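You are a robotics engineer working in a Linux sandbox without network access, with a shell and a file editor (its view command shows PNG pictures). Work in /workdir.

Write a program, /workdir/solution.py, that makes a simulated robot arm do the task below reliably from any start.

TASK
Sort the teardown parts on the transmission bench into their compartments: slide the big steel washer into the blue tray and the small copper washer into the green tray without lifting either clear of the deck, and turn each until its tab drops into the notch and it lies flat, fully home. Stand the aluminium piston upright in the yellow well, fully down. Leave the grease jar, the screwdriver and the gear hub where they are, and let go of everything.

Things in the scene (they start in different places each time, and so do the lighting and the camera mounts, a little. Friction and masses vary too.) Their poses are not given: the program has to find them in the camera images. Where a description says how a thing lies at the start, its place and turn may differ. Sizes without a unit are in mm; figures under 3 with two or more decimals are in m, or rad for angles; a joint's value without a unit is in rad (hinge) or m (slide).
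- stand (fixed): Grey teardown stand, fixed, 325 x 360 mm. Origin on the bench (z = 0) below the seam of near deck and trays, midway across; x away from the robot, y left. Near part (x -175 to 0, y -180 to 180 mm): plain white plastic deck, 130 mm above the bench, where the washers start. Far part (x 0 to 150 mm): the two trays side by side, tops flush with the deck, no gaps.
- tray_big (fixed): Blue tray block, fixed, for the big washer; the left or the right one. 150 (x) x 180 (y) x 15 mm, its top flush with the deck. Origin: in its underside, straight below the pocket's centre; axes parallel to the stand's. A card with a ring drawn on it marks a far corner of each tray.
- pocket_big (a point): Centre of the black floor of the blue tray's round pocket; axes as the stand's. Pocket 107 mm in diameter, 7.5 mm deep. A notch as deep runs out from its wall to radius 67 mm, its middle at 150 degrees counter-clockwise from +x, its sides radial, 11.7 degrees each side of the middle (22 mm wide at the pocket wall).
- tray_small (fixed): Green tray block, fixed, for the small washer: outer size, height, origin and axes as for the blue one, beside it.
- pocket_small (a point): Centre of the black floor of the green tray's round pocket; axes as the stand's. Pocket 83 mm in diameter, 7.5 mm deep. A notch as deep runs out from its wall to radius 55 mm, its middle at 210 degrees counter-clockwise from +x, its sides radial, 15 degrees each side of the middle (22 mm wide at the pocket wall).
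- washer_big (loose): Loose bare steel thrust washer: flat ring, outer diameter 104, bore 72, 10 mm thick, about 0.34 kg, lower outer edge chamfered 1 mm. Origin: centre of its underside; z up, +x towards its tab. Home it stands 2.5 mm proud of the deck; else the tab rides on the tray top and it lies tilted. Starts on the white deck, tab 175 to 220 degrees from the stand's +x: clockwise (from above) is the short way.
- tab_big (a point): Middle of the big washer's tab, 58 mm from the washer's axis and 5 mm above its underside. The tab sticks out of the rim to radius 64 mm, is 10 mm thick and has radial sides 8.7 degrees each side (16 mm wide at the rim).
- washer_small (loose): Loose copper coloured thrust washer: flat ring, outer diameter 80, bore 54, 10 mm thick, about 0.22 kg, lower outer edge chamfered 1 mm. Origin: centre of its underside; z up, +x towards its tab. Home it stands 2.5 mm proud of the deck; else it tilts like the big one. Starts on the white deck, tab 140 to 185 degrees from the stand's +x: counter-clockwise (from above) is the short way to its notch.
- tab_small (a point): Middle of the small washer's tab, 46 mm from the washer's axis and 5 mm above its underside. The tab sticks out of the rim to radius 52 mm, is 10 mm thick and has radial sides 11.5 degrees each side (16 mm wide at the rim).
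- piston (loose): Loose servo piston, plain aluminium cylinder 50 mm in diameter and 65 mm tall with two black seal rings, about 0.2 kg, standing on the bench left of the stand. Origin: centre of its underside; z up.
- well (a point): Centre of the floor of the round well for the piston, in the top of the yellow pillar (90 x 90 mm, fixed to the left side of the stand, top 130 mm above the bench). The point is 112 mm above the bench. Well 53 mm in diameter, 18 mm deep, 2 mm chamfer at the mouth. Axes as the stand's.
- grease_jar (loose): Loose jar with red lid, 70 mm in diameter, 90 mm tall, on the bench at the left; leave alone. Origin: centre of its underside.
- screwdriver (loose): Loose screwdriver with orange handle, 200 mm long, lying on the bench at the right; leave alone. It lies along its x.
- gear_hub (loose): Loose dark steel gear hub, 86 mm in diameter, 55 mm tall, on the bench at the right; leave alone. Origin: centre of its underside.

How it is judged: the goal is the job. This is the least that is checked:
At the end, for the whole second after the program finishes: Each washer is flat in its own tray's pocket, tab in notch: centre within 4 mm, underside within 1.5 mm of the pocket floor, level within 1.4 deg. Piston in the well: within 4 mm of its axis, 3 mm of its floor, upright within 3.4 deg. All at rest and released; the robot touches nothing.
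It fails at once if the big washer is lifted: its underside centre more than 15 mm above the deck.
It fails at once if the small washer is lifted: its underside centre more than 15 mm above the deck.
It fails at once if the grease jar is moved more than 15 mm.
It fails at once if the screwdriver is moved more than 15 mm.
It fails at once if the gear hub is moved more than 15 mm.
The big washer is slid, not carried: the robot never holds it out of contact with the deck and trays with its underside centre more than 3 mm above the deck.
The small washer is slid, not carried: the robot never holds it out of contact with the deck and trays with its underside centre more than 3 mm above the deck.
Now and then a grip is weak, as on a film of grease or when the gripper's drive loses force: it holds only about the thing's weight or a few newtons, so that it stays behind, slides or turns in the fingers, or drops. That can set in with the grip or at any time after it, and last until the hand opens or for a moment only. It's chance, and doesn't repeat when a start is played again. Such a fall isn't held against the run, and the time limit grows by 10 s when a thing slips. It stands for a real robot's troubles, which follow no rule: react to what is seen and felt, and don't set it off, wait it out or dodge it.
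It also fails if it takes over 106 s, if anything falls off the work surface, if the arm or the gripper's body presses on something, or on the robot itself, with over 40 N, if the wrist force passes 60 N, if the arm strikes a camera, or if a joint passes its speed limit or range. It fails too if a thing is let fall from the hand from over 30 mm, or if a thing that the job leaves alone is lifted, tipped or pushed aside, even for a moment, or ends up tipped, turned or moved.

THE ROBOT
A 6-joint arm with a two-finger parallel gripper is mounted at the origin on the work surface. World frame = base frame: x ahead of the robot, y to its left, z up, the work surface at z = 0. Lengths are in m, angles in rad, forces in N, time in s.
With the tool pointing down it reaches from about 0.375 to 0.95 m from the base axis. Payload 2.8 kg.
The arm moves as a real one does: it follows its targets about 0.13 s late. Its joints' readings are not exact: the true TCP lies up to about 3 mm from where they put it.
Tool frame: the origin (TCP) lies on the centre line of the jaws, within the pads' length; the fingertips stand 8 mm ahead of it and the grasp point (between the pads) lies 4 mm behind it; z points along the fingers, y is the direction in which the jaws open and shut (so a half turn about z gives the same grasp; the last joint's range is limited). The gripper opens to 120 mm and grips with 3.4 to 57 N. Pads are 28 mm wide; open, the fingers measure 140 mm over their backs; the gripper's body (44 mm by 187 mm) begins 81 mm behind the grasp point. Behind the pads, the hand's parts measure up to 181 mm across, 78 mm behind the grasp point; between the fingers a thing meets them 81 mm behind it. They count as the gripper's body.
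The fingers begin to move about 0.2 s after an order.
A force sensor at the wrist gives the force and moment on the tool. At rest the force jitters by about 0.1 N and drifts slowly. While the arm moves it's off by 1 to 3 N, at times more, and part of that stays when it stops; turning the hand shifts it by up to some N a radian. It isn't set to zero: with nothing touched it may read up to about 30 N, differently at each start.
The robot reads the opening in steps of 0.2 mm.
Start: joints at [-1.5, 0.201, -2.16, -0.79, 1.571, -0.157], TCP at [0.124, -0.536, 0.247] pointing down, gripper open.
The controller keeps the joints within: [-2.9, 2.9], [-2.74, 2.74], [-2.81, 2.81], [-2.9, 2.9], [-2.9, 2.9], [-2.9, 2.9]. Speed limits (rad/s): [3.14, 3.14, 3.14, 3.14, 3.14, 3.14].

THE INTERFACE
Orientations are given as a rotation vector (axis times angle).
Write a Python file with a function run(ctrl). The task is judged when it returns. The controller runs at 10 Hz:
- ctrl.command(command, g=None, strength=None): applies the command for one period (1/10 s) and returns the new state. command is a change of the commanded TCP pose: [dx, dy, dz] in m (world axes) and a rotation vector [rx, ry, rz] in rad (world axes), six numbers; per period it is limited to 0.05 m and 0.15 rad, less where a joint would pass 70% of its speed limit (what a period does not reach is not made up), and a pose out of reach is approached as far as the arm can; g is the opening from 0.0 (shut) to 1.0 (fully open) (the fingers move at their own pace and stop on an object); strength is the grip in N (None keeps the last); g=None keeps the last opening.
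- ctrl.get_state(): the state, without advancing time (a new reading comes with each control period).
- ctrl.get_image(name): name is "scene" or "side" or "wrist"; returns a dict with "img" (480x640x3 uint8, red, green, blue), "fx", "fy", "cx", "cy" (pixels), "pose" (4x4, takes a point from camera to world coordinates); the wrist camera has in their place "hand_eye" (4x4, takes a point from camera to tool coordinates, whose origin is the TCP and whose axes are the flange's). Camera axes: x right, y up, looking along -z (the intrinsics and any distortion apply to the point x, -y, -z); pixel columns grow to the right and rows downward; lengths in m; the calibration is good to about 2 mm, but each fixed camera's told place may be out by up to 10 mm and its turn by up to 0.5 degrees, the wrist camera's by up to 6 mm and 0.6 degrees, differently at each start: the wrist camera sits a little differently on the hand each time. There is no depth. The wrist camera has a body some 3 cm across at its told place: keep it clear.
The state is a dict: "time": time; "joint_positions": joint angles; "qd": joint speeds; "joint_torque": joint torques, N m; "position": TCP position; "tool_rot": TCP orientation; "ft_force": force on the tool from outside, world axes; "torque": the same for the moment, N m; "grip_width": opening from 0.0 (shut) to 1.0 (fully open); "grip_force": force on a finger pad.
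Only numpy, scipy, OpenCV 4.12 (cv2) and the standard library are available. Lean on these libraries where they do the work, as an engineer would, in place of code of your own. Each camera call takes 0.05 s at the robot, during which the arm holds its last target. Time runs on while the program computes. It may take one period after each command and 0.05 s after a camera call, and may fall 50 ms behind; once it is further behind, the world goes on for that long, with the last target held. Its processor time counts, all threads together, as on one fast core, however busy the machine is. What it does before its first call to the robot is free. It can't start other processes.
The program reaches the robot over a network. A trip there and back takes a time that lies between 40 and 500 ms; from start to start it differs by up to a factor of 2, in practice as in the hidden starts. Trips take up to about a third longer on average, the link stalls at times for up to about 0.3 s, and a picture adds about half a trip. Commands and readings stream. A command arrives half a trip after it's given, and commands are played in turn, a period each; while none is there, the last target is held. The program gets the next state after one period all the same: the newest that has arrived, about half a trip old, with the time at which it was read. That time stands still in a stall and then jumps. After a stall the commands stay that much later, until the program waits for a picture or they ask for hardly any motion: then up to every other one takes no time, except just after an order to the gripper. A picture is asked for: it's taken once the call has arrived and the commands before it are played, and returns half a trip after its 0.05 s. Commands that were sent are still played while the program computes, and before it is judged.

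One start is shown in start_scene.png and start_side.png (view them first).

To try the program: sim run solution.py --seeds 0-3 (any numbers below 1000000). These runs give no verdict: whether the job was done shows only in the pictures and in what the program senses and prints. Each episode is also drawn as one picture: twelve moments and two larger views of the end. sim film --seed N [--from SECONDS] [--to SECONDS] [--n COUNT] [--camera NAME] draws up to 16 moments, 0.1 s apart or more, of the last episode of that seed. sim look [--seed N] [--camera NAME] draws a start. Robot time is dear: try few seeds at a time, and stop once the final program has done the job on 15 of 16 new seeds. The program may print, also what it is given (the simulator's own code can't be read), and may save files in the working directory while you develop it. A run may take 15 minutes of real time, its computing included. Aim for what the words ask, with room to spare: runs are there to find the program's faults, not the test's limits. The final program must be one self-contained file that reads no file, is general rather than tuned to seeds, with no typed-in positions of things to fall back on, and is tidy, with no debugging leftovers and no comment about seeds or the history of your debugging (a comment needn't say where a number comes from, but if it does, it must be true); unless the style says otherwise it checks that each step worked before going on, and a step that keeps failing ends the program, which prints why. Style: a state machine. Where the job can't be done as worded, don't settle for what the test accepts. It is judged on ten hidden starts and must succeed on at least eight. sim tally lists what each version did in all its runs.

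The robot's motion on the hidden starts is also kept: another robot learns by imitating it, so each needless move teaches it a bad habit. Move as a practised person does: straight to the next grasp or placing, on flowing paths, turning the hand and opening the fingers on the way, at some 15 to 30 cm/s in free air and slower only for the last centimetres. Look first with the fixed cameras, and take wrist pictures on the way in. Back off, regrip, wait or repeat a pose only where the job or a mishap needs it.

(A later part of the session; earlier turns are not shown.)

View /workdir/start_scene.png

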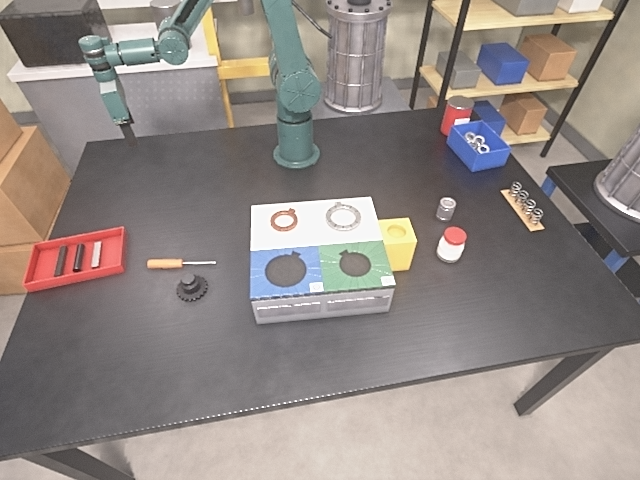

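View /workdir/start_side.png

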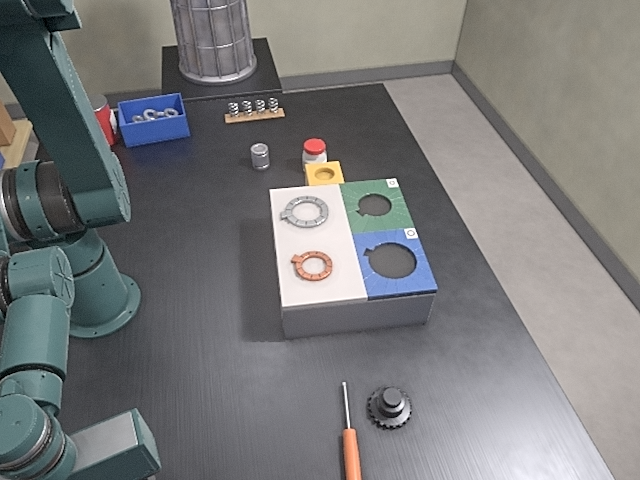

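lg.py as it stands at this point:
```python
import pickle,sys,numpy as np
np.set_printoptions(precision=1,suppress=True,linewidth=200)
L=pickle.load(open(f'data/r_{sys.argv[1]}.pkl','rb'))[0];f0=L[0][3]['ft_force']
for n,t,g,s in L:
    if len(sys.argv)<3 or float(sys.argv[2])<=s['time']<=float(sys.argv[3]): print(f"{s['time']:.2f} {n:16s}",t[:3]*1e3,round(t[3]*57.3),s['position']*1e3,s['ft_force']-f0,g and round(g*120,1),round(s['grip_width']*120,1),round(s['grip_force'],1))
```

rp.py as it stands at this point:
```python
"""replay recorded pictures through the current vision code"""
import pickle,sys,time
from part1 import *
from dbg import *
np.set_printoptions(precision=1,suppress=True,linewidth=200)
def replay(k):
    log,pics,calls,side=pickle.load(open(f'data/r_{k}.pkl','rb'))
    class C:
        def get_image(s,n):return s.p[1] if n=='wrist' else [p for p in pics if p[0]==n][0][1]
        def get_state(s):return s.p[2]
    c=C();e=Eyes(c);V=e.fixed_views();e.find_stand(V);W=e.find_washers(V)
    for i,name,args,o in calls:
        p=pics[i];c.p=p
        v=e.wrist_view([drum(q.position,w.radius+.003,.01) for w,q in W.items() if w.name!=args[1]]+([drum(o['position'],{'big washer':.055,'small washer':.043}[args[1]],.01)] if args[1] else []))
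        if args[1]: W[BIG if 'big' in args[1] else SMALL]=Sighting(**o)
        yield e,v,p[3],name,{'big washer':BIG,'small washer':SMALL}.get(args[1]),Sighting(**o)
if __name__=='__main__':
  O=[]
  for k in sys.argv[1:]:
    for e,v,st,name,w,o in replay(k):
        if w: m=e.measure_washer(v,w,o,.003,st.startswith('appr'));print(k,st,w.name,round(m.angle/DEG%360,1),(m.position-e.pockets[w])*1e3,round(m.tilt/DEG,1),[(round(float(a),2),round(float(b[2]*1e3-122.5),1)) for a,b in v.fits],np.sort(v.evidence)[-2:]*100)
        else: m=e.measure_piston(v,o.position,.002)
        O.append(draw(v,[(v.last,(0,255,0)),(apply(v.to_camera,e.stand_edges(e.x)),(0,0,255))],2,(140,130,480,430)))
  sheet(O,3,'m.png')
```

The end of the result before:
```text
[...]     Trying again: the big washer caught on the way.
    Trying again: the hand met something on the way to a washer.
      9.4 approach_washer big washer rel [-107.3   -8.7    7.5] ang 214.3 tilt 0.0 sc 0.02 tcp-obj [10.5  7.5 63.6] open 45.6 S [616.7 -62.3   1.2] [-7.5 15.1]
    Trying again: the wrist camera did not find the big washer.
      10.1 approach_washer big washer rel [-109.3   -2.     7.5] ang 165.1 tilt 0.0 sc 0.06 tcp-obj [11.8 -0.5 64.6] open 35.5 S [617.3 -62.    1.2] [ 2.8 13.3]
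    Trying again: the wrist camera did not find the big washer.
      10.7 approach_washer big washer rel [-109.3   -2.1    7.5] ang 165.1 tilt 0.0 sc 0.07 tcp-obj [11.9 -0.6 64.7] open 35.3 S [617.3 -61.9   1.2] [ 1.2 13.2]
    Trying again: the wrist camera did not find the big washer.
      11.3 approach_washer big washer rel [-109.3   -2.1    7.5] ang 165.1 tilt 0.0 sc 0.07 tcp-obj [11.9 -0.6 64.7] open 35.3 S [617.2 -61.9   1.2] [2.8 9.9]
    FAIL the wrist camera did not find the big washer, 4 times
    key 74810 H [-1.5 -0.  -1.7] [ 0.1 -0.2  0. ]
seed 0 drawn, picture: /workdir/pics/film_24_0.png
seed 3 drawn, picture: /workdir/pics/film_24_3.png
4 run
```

```bash
cd /workdir; python3 lg.py 74810 4 9.5; python3 rp.py 72441 >/dev/null; python3 lg.py 72441 21 28; sim film --seed 3 --from 4.8 --to 8.4 --n 16 --camera wrist
```

View /workdir/m.png

```text
4.03 enter_bore       [ 529.4 -150.5  184.1] -78 [ 531.2 -149.9  193.7] [ 0.2 -0.4  0.3] 35.3 35.3 0.0
4.12 enter_bore       [ 528.1 -150.9  169.8] -80 [ 531.5 -149.9  191. ] [-0.1 -0.   0. ] 35.3 35.3 0.0
4.22 enter_bore       [ 527.5 -151.1  157.9] -80 [ 533.2 -150.6  185.4] [1.1 0.1 1.4] 35.3 35.3 0.0
4.33 enter_bore       [ 527.4 -151.1  151.4] -81 [ 530.7 -149.7  171.8] [ 0.2 -0.5 -0.9] 35.3 35.3 0.0
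4.42 enter_bore       [ 527.3 -151.1  145.7] -81 [ 529.7 -149.3  159.8] [ 0.  -0.  -0.3] 35.3 35.3 0.0
4.53 tow_washer       [ 527.3 -151.1  142.1] -81 [ 529.5 -149.2  152.3] [ 0.  -0.1  0.4] 45.7 35.3 0.0
4.62 tow_washer       [ 527.3 -151.1  142.1] -81 [ 529.  -148.9  146.5] [-0.2  0.6  0.1] 45.7 35.3 0.0
4.72 tow_washer       [ 531.6 -151.1  142.1] -81 [ 528.2 -149.6  142.6] [ 0.1  0.2 -0.6] 45.7 35.3 0.0
4.83 tow_washer       [ 542.1 -151.1  142.1] -81 [ 528.4 -150.1  141.7] [0.2 0.1 0.6] 45.7 35.6 0.0
4.92 tow_washer       [ 558.4 -151.   142.1] -81 [ 528.7 -150.3  139.7] [-4.1  1.5  0.1] 45.7 43.9 1.6
5.03 tow_washer       [ 575.5 -151.   142.1] -81 [ 540.  -153.2  140.7] [-1.2 -0.3 -1.5] 45.7 45.4 0.8
5.12 tow_washer       [ 592.7 -150.9  142.1] -81 [ 555.3 -153.9  141. ] [-1.3 -0.5 -0.7] 45.7 45.6 0.9
5.22 tow_washer       [ 609.9 -150.8  142.1] -81 [ 570.2 -154.2  140.8] [-19.2   4.5  16.7] 45.7 45.2 11.9
5.33 tow_washer       [ 627.  -150.8  142.1] -81 [ 587.3 -154.8  140.7] [-4.5 -4.2  1.6] 45.7 38.8 2.0
5.42 approach_washer  [ 570.2 -154.2  140.8] -81 [ 604.9 -154.   141.1] [-3.4  1.2  2.4] 38.8 44.7 1.6
5.53 approach_washer  [ 570.2 -154.2  144.3] -81 [ 614.4 -154.3  141.4] [ 8.7 -3.5 -3.8] 38.8 45.6 3.9
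5.62 approach_washer  [ 570.2 -154.1  153.4] -81 [ 590.8 -153.   139. ] [ 1.  -6.2  4.1] 38.8 45.6 11.4
5.72 approach_washer  [ 570.2 -154.1  168.2] -81 [ 579.4 -152.1  140.1] [-1.1 -0.4 -0.8] 38.8 45.2 0.0
5.82 approach_washer  [ 570.2 -154.1  183.1] -81 [ 579.6 -153.2  150.6] [ 1.4 -0.7 -0. ] 38.8 39.8 0.0
5.92 approach_washer  [ 570.2 -154.1  192.2] -81 [ 576.6 -152.2  163.7] [-0.6  0.7 -0.4] 38.8 39.0 0.0
6.03 approach_washer  [ 570.2 -154.1  195.6] -81 [ 575.9 -151.9  177.2] [-0.4 -0.1  0. ] 38.8 38.8 0.0
6.12 approach_washer  [ 570.2 -154.1  195.6] -81 [ 576.5 -152.2  187.8] [ 0.2 -0.5  0.2] 38.8 38.8 0.0
6.56 enter_bore       [ 570.2 -154.1  195.6] -81 [ 576.9 -153.4  194.5] [ 0.1 -0.1  0.1] 35.3 38.8 0.0
6.66 enter_bore       [ 571.5 -153.8  192.5] -80 [ 577.1 -153.5  194.8] [0.1 0.4 0.1] 35.3 38.8 0.0
6.76 enter_bore       [ 574.3 -153.3  183.8] -80 [ 577.3 -153.6  195. ] [ 0.3  0.4 -0. ] 35.3 38.8 0.0
6.87 enter_bore       [ 577.1 -152.7  169.5] -79 [ 578.8 -154.1  194.5] [0.1 0.3 0.9] 35.3 37.4 0.0
6.97 enter_bore       [ 578.3 -152.5  158.2] -79 [ 581.4 -155.3  185.6] [0.5 0.6 0.7] 35.3 35.6 0.0
7.06 enter_bore       [ 578.6 -152.5  152. ] -79 [ 582.9 -155.3  171.9] [ 0.6 -0.3 -0.2] 35.3 35.5 0.0
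7.16 enter_bore       [ 578.8 -152.5  146.4] -79 [ 585.  -155.   160.7] [ 0.3 -0.4 -0.6] 35.3 35.3 0.0
7.27 tow_washer       [ 578.8 -152.5  143. ] -79 [ 587.3 -154.3  153.7] [ 0.2 -0.1 -0.3] 45.7 35.3 0.0
7.32 tow_washer       [ 578.8 -152.5  143. ] -79 [ 588.1 -154.1  151.3] [-0.1 -0.2 -0.2] 45.7 35.3 0.0
7.46 tow_washer       [ 582.9 -152.4  143. ] -79 [ 589.2 -154.1  148.1] [-11.9   2.7  18.9] 45.7 35.3 10.1
7.57 tow_washer       [ 593.3 -152.2  143. ] -79 [ 589.6 -154.4  148. ] [-12.9   2.   20. ] 45.7 36.2 10.9
7.66 tow_washer       [ 609.5 -151.9  143. ] -79 [ 589.9 -155.3  147.8] [-18.3   0.1  28.5] 45.7 44.1 15.1
7.75 tow_washer       [ 626.8 -151.6  143. ] -79 [ 596.  -155.2  147.8] [-14.   -0.3  21.6] 45.7 45.2 12.0
7.86 approach_washer  [ 589.9 -155.3  147.8] -79 [ 609.3 -154.9  147.8] [-14.3  -0.9  21.2] 45.2 45.4 11.3
7.96 approach_washer  [ 589.9 -155.3  150.8] -79 [ 624.2 -154.2  146.7] [-5.7 -2.1 12.4] 45.2 45.6 6.5
8.07 approach_washer  [ 589.9 -155.3  158.9] -79 [ 617.  -152.1  146.1] [ 5.4 -0.8  0.6] 45.2 45.6 1.2
8.15 approach_washer  [ 589.9 -155.3  172.1] -79 [ 601.4 -150.1  143.1] [ 0.2 -0.  -1.8] 45.2 45.6 0.5
8.26 approach_washer  [ 617.  -152.1  146.1] -79 [ 600.1 -152.2  152.6] [-0.9  0.6  0.1] 45.6 45.4 0.0
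8.36 approach_washer  [ 617.  -152.1  149.4] -79 [ 598.  -152.7  162.5] [-1.6 -0.1  0.5] 45.6 45.2 0.0
8.47 approach_washer  [ 617.  -152.1  158.1] -79 [ 612.5 -155.6  161.8] [ 2.2 -1.6  2.9] 45.6 45.2 0.0
8.56 approach_washer  [ 616.7 -152.1  172.3] -79 [ 618.1 -153.6  150.3] [ 0.7  0.2 -2.9] 45.6 45.2 0.0
8.67 approach_washer  [ 613.6 -152.4  190.1] -79 [ 622.7 -153.2  154. ] [ 1.5 -0.1  1.2] 45.6 45.6 0.0
8.77 approach_washer  [ 601.8 -153.8  196.2] -79 [ 621.  -151.8  160.6] [-0.3  0.6 -1.8] 45.6 45.6 0.0
8.87 approach_washer  [ 593.1 -154.8  196.5] -79 [ 621.3 -152.1  178.3] [-0.2 -0.9 -0.3] 45.6 45.6 0.0
8.97 approach_washer  [ 589.8 -155.2  196.5] -79 [ 619.6 -151.5  194.8] [ 2.2 -0.1  1. ] 45.6 45.6 0.0
9.06 approach_washer  [ 589.8 -155.2  196.5] -79 [ 610.  -151.9  198. ] [0.3 0.6 0.2] 45.6 45.6 0.0
21.01 grip_piston      [523.9 308.   42.6] -68 [523.5 309.7  54.8] [-0.3  0.6 -0.6] 78.0 78.0 0.0
21.12 grip_piston      [523.9 308.   38.5] -68 [522.5 309.3  45.4] [ 0.7  0.8 -0.3] 0.0 78.0 0.0
21.21 grip_piston      [523.9 308.   38.5] -68 [522.4 309.3  40. ] [0.2 0.1 0.1] 0.0 78.0 0.0
21.32 grip_piston      [523.9 308.   38.5] -68 [522.9 309.5  38.1] [-0.1  0.8 -0.5] 0.0 78.0 0.0
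21.41 grip_piston      [523.9 308.   38.5] -68 [523.5 309.7  38.4] [-0.1  0.9  0.5] 0.0 70.1 0.0
21.51 grip_piston      [523.9 308.   38.5] -68 [523.6 309.6  38.4] [-0.8  0.9  0.5] 0.0 49.8 14.0
21.61 carry_piston     [523.9 308.   38.5] -68 [523.9 309.2  38.4] [-0.2  1.3 -0.7] 0.0 49.8 14.0
21.70 carry_piston     [523.9 308.   43.5] -68 [524.1 308.8  38.4] [-0.5  0.8  0. ] 0.0 49.8 14.0
21.81 carry_piston     [523.9 308.   54.9] -68 [524.2 308.4  38.5] [ 0.8  1.  -2.6] 0.0 49.8 14.0
21.91 carry_piston     [523.8 307.9  73. ] -68 [524.4 308.2  44.8] [-0.   0.4 -2.4] 0.0 49.8 14.0
22.01 carry_piston     [523.9 307.5  97.8] -68 [527.2 309.3  61.9] [ 1.   1.2 -1.7] 0.0 49.8 14.0
22.10 carry_piston     [524.3 305.9 125. ] -68 [526.5 309.   80. ] [-0.  -0.3 -2. ] 0.0 49.8 14.0
22.21 carry_piston     [525.6 301.5 151.9] -68 [527.5 308.1 107.9] [ 0.6  0.4 -2.8] 0.0 49.8 14.0
22.32 carry_piston     [528.9 290.6 176.5] -68 [527.2 304.5 136.4] [ 0.5  1.9 -1.3] 0.0 49.8 14.0
22.41 carry_piston     [535.2 270.4 193.2] -68 [527.4 297.  158.7] [-0.3  1.  -2. ] 0.0 49.8 14.0
22.51 carry_piston     [542.9 245.6 201.5] -68 [531.4 282.2 179.7] [-0.6  1.2 -0.9] 0.0 49.8 14.0
22.61 carry_piston     [551.  219.8 205.3] -68 [539.3 261.3 194.5] [-1.7  0.6 -0.5] 0.0 49.8 14.0
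22.71 carry_piston     [559.1 193.8 207.1] -68 [548.9 237.  203.1] [ 0.7  0.8 -1.1] 0.0 49.8 14.0
22.81 carry_piston     [567.2 167.8 208. ] -68 [558.2 211.3 207.7] [-0.1  0.6 -1.8] 0.0 49.8 14.0
22.91 carry_piston     [575.4 141.7 208.4] -68 [565.7 185.  208.6] [-0.5  0.8 -0.8] 0.0 49.8 14.0
23.02 carry_piston     [582.8 118.1 208.5] -68 [573.9 156.6 209. ] [-0.7  1.2 -1.5] 0.0 49.8 14.0
23.10 carry_piston     [588.2 100.8 208.5] -68 [578.4 135.6 208.1] [-0.6  1.1 -2. ] 0.0 49.8 14.0
23.21 carry_piston     [591.6  89.9 208.5] -68 [583.9 112.7 208.5] [-0.3  0.6 -2.1] 0.0 49.8 14.0
23.31 carry_piston     [593.1  85.1 208.5] -68 [589.4  97.8 210.9] [-0.1  0.2 -1.4] 0.0 49.8 14.0
23.41 carry_piston     [593.1  85.1 208.5] -68 [592.2  89.1 210.2] [ 0.3 -0.2 -1.8] 0.0 49.8 14.0
23.77 insert_piston    [593.1  85.1 208.5] -68 [593.2  85.7 208.2] [ 0.2  0.4 -1.7] 0.0 49.8 14.0
23.88 insert_piston    [593.2  85.3 204.6] -68 [593.3  85.6 208. ] [ 0.1  0.3 -1.7] 0.0 49.8 14.0
23.98 insert_piston    [593.3  85.3 194. ] -68 [592.8  85.6 205.5] [ 0.1 -0.2 -1.8] 0.0 49.8 14.0
24.06 insert_piston    [593.4  85.3 182. ] -68 [594.9  85.6 201.8] [-0.1  0.7 -2.3] 0.0 49.8 14.0
24.06 insert_piston    [593.4  85.4 176.4] -68 [594.9  85.6 201.8] [-0.1  0.7 -2.3] 0.0 49.8 14.0
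24.06 insert_piston    [593.4  85.4 173. ] -68 [594.9  85.6 201.8] [-0.1  0.7 -2.3] 0.0 49.8 14.0
24.38 insert_piston    [593.4  85.4 169.6] -68 [593.6  85.5 176. ] [ 0.1  0.1 -2.2] 0.0 49.8 14.0
24.48 insert_piston    [593.4  85.4 166.2] -68 [594.6  85.6 176.3] [-0.1  0.2 -1.2] 0.0 49.8 14.0
24.57 insert_piston    [593.4  85.4 162.7] -68 [594.4  85.6 173.6] [ 0.4  0.5 -1.6] 0.0 49.8 14.0
24.68 insert_piston    [593.4  85.4 159.3] -68 [593.8  85.5 169.6] [ 0.   0.5 -1.6] 0.0 49.8 14.0
24.77 insert_piston    [593.4  85.4 155.9] -68 [594.7  86.1 167.8] [-6.1  2.   8.1] 0.0 49.8 14.0
24.88 insert_piston    [593.4  85.3 153.1] -68 [595.7  85.4 165.9] [-11.4  -0.1  15.9] 0.0 49.8 14.0
24.97 insert_piston    [593.4  85.3 153.1] -68 [595.4  85.4 162.4] [-10.8  -0.2  14.7] 0.0 49.8 14.0
25.07 insert_piston    [593.4  85.3 153.1] -68 [595.2  85.7 158.6] [-10.1   0.2  13.8] 78.0 49.8 14.0
25.18 insert_piston    [593.4  85.3 153.1] -68 [595.   86.  155.6] [-9.3  1.  12.4] 78.0 49.8 14.0
25.27 insert_piston    [593.4  85.3 153.1] -68 [595.   86.  154.9] [-10.2   1.3  13.3] 78.0 49.8 14.0
25.38 insert_piston    [593.4  85.3 153.1] -68 [595.   85.9 154.8] [-2.   1.3  2.2] 78.0 50.1 0.7
25.48 insert_piston    [593.4  85.4 157.1] -68 [594.2  85.5 152.9] [-0.1  0.6 -0.7] 78.0 69.1 0.0
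25.57 insert_piston    [593.4  85.4 168. ] -68 [594.4  85.3 153.1] [0.3 0.  0.2] 78.0 77.0 0.0
25.67 insert_piston    [593.4  85.4 185.6] -68 [593.   85.2 153.1] [ 0.4  0.1 -0.6] 78.0 77.8 0.0
25.77 insert_piston    [593.3  85.4 203.3] -68 [589.7  85.4 161.7] [-0.5  0.8 -0.5] 78.0 78.0 0.0
25.88 insert_piston    [593.3  85.4 214.1] -68 [589.9  85.5 177.9] [-0.1  0.3 -0.2] 78.0 78.0 0.0
25.98 insert_piston    [593.3  85.4 218.2] -68 [591.1  85.5 195.5] [-0.6  0.7  0.9] 78.0 78.0 0.0
26.07 insert_piston    [593.3  85.4 218.2] -68 [591.5  85.4 207.5] [ 0.2 -0.   0.8] 78.0 78.0 0.0
picture: /workdir/pics/part_2_3.png
```

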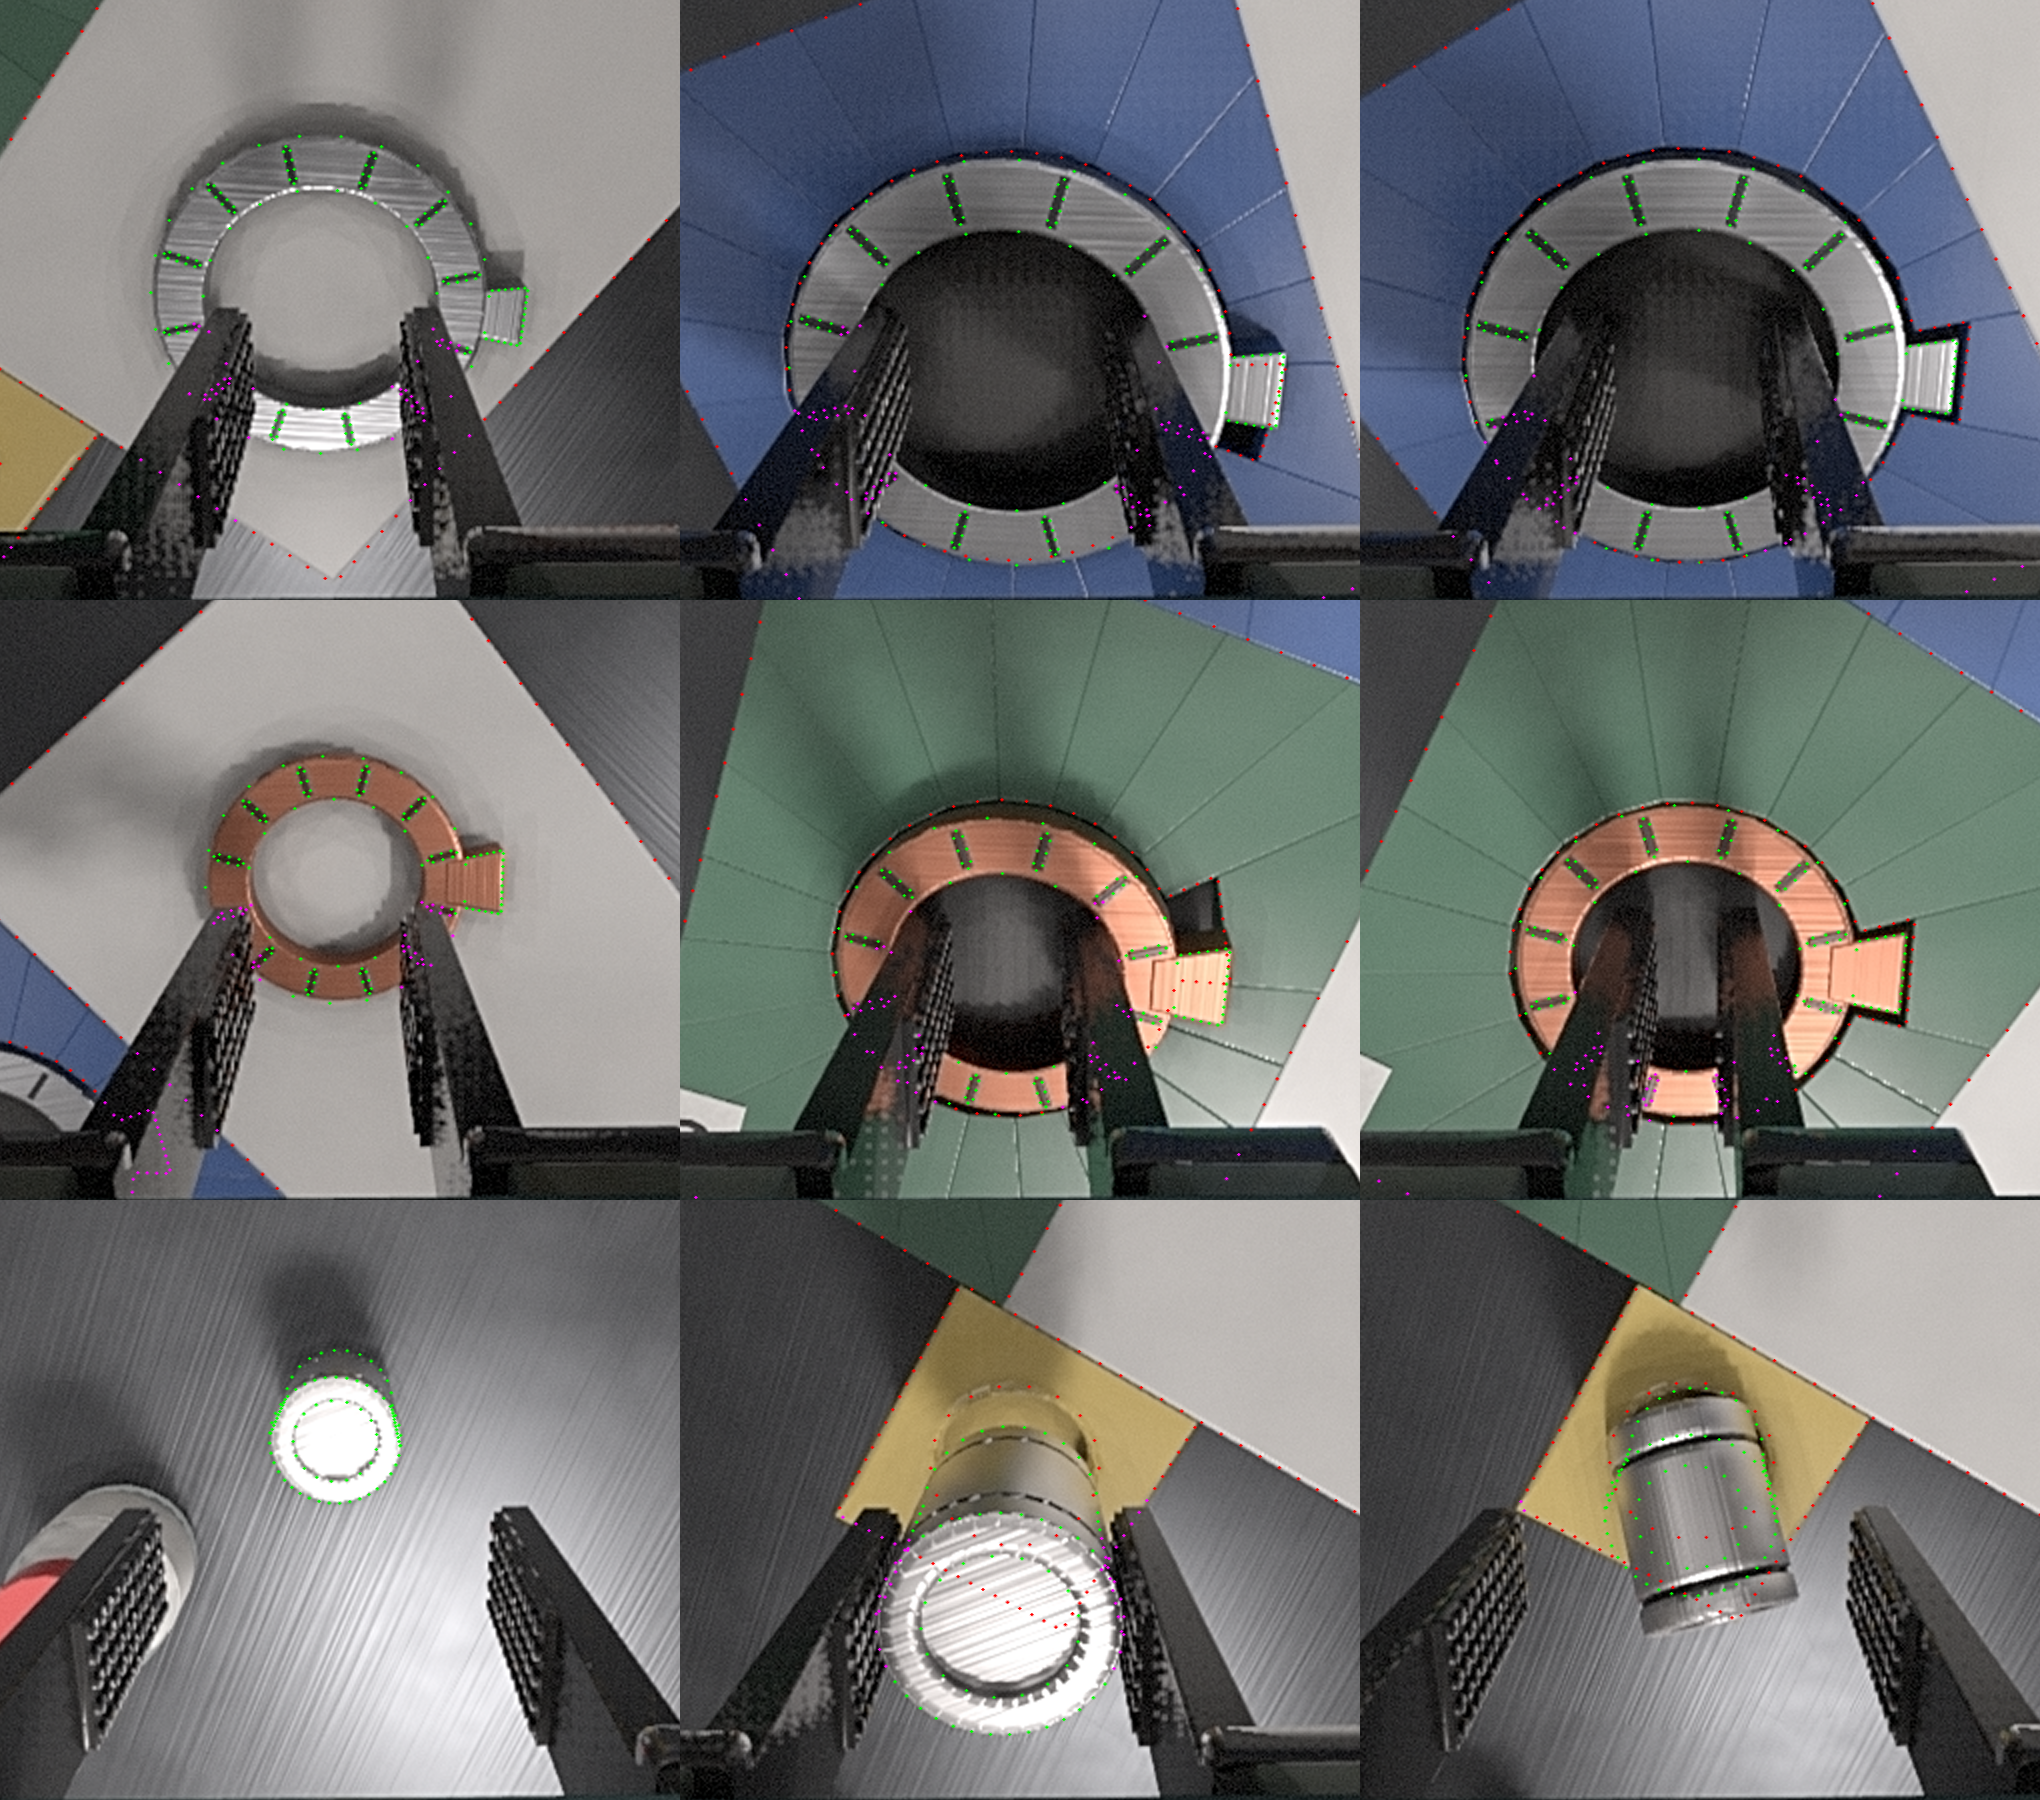

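View /workdir/pics/part_2_3.png

```bash
cd /workdir; sim film --seed 0 --from 24.5 --to 26 --n 16 --camera wrist; cp pics/part_3_0.png a.png
```

View /workdir/a.png

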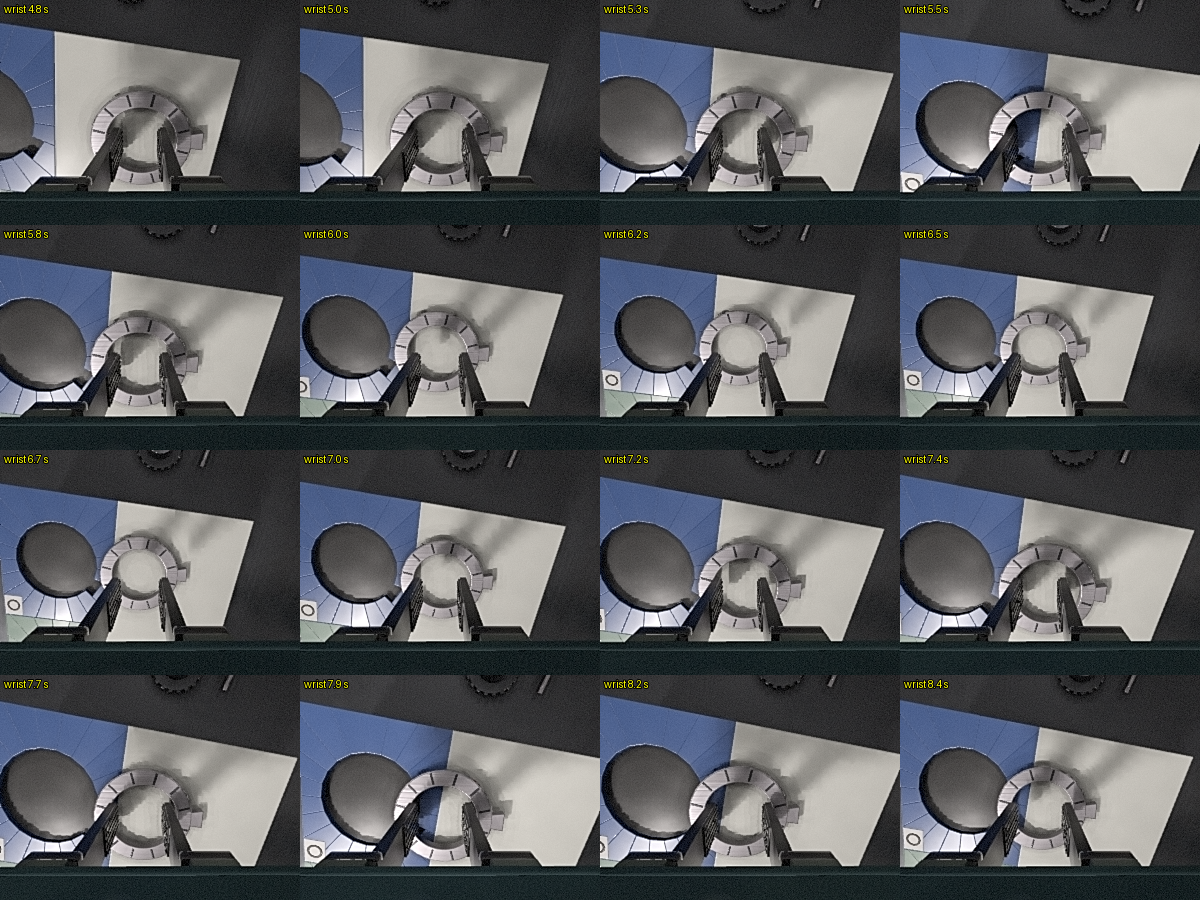

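```text
picture: /workdir/pics/part_3_0.png
```

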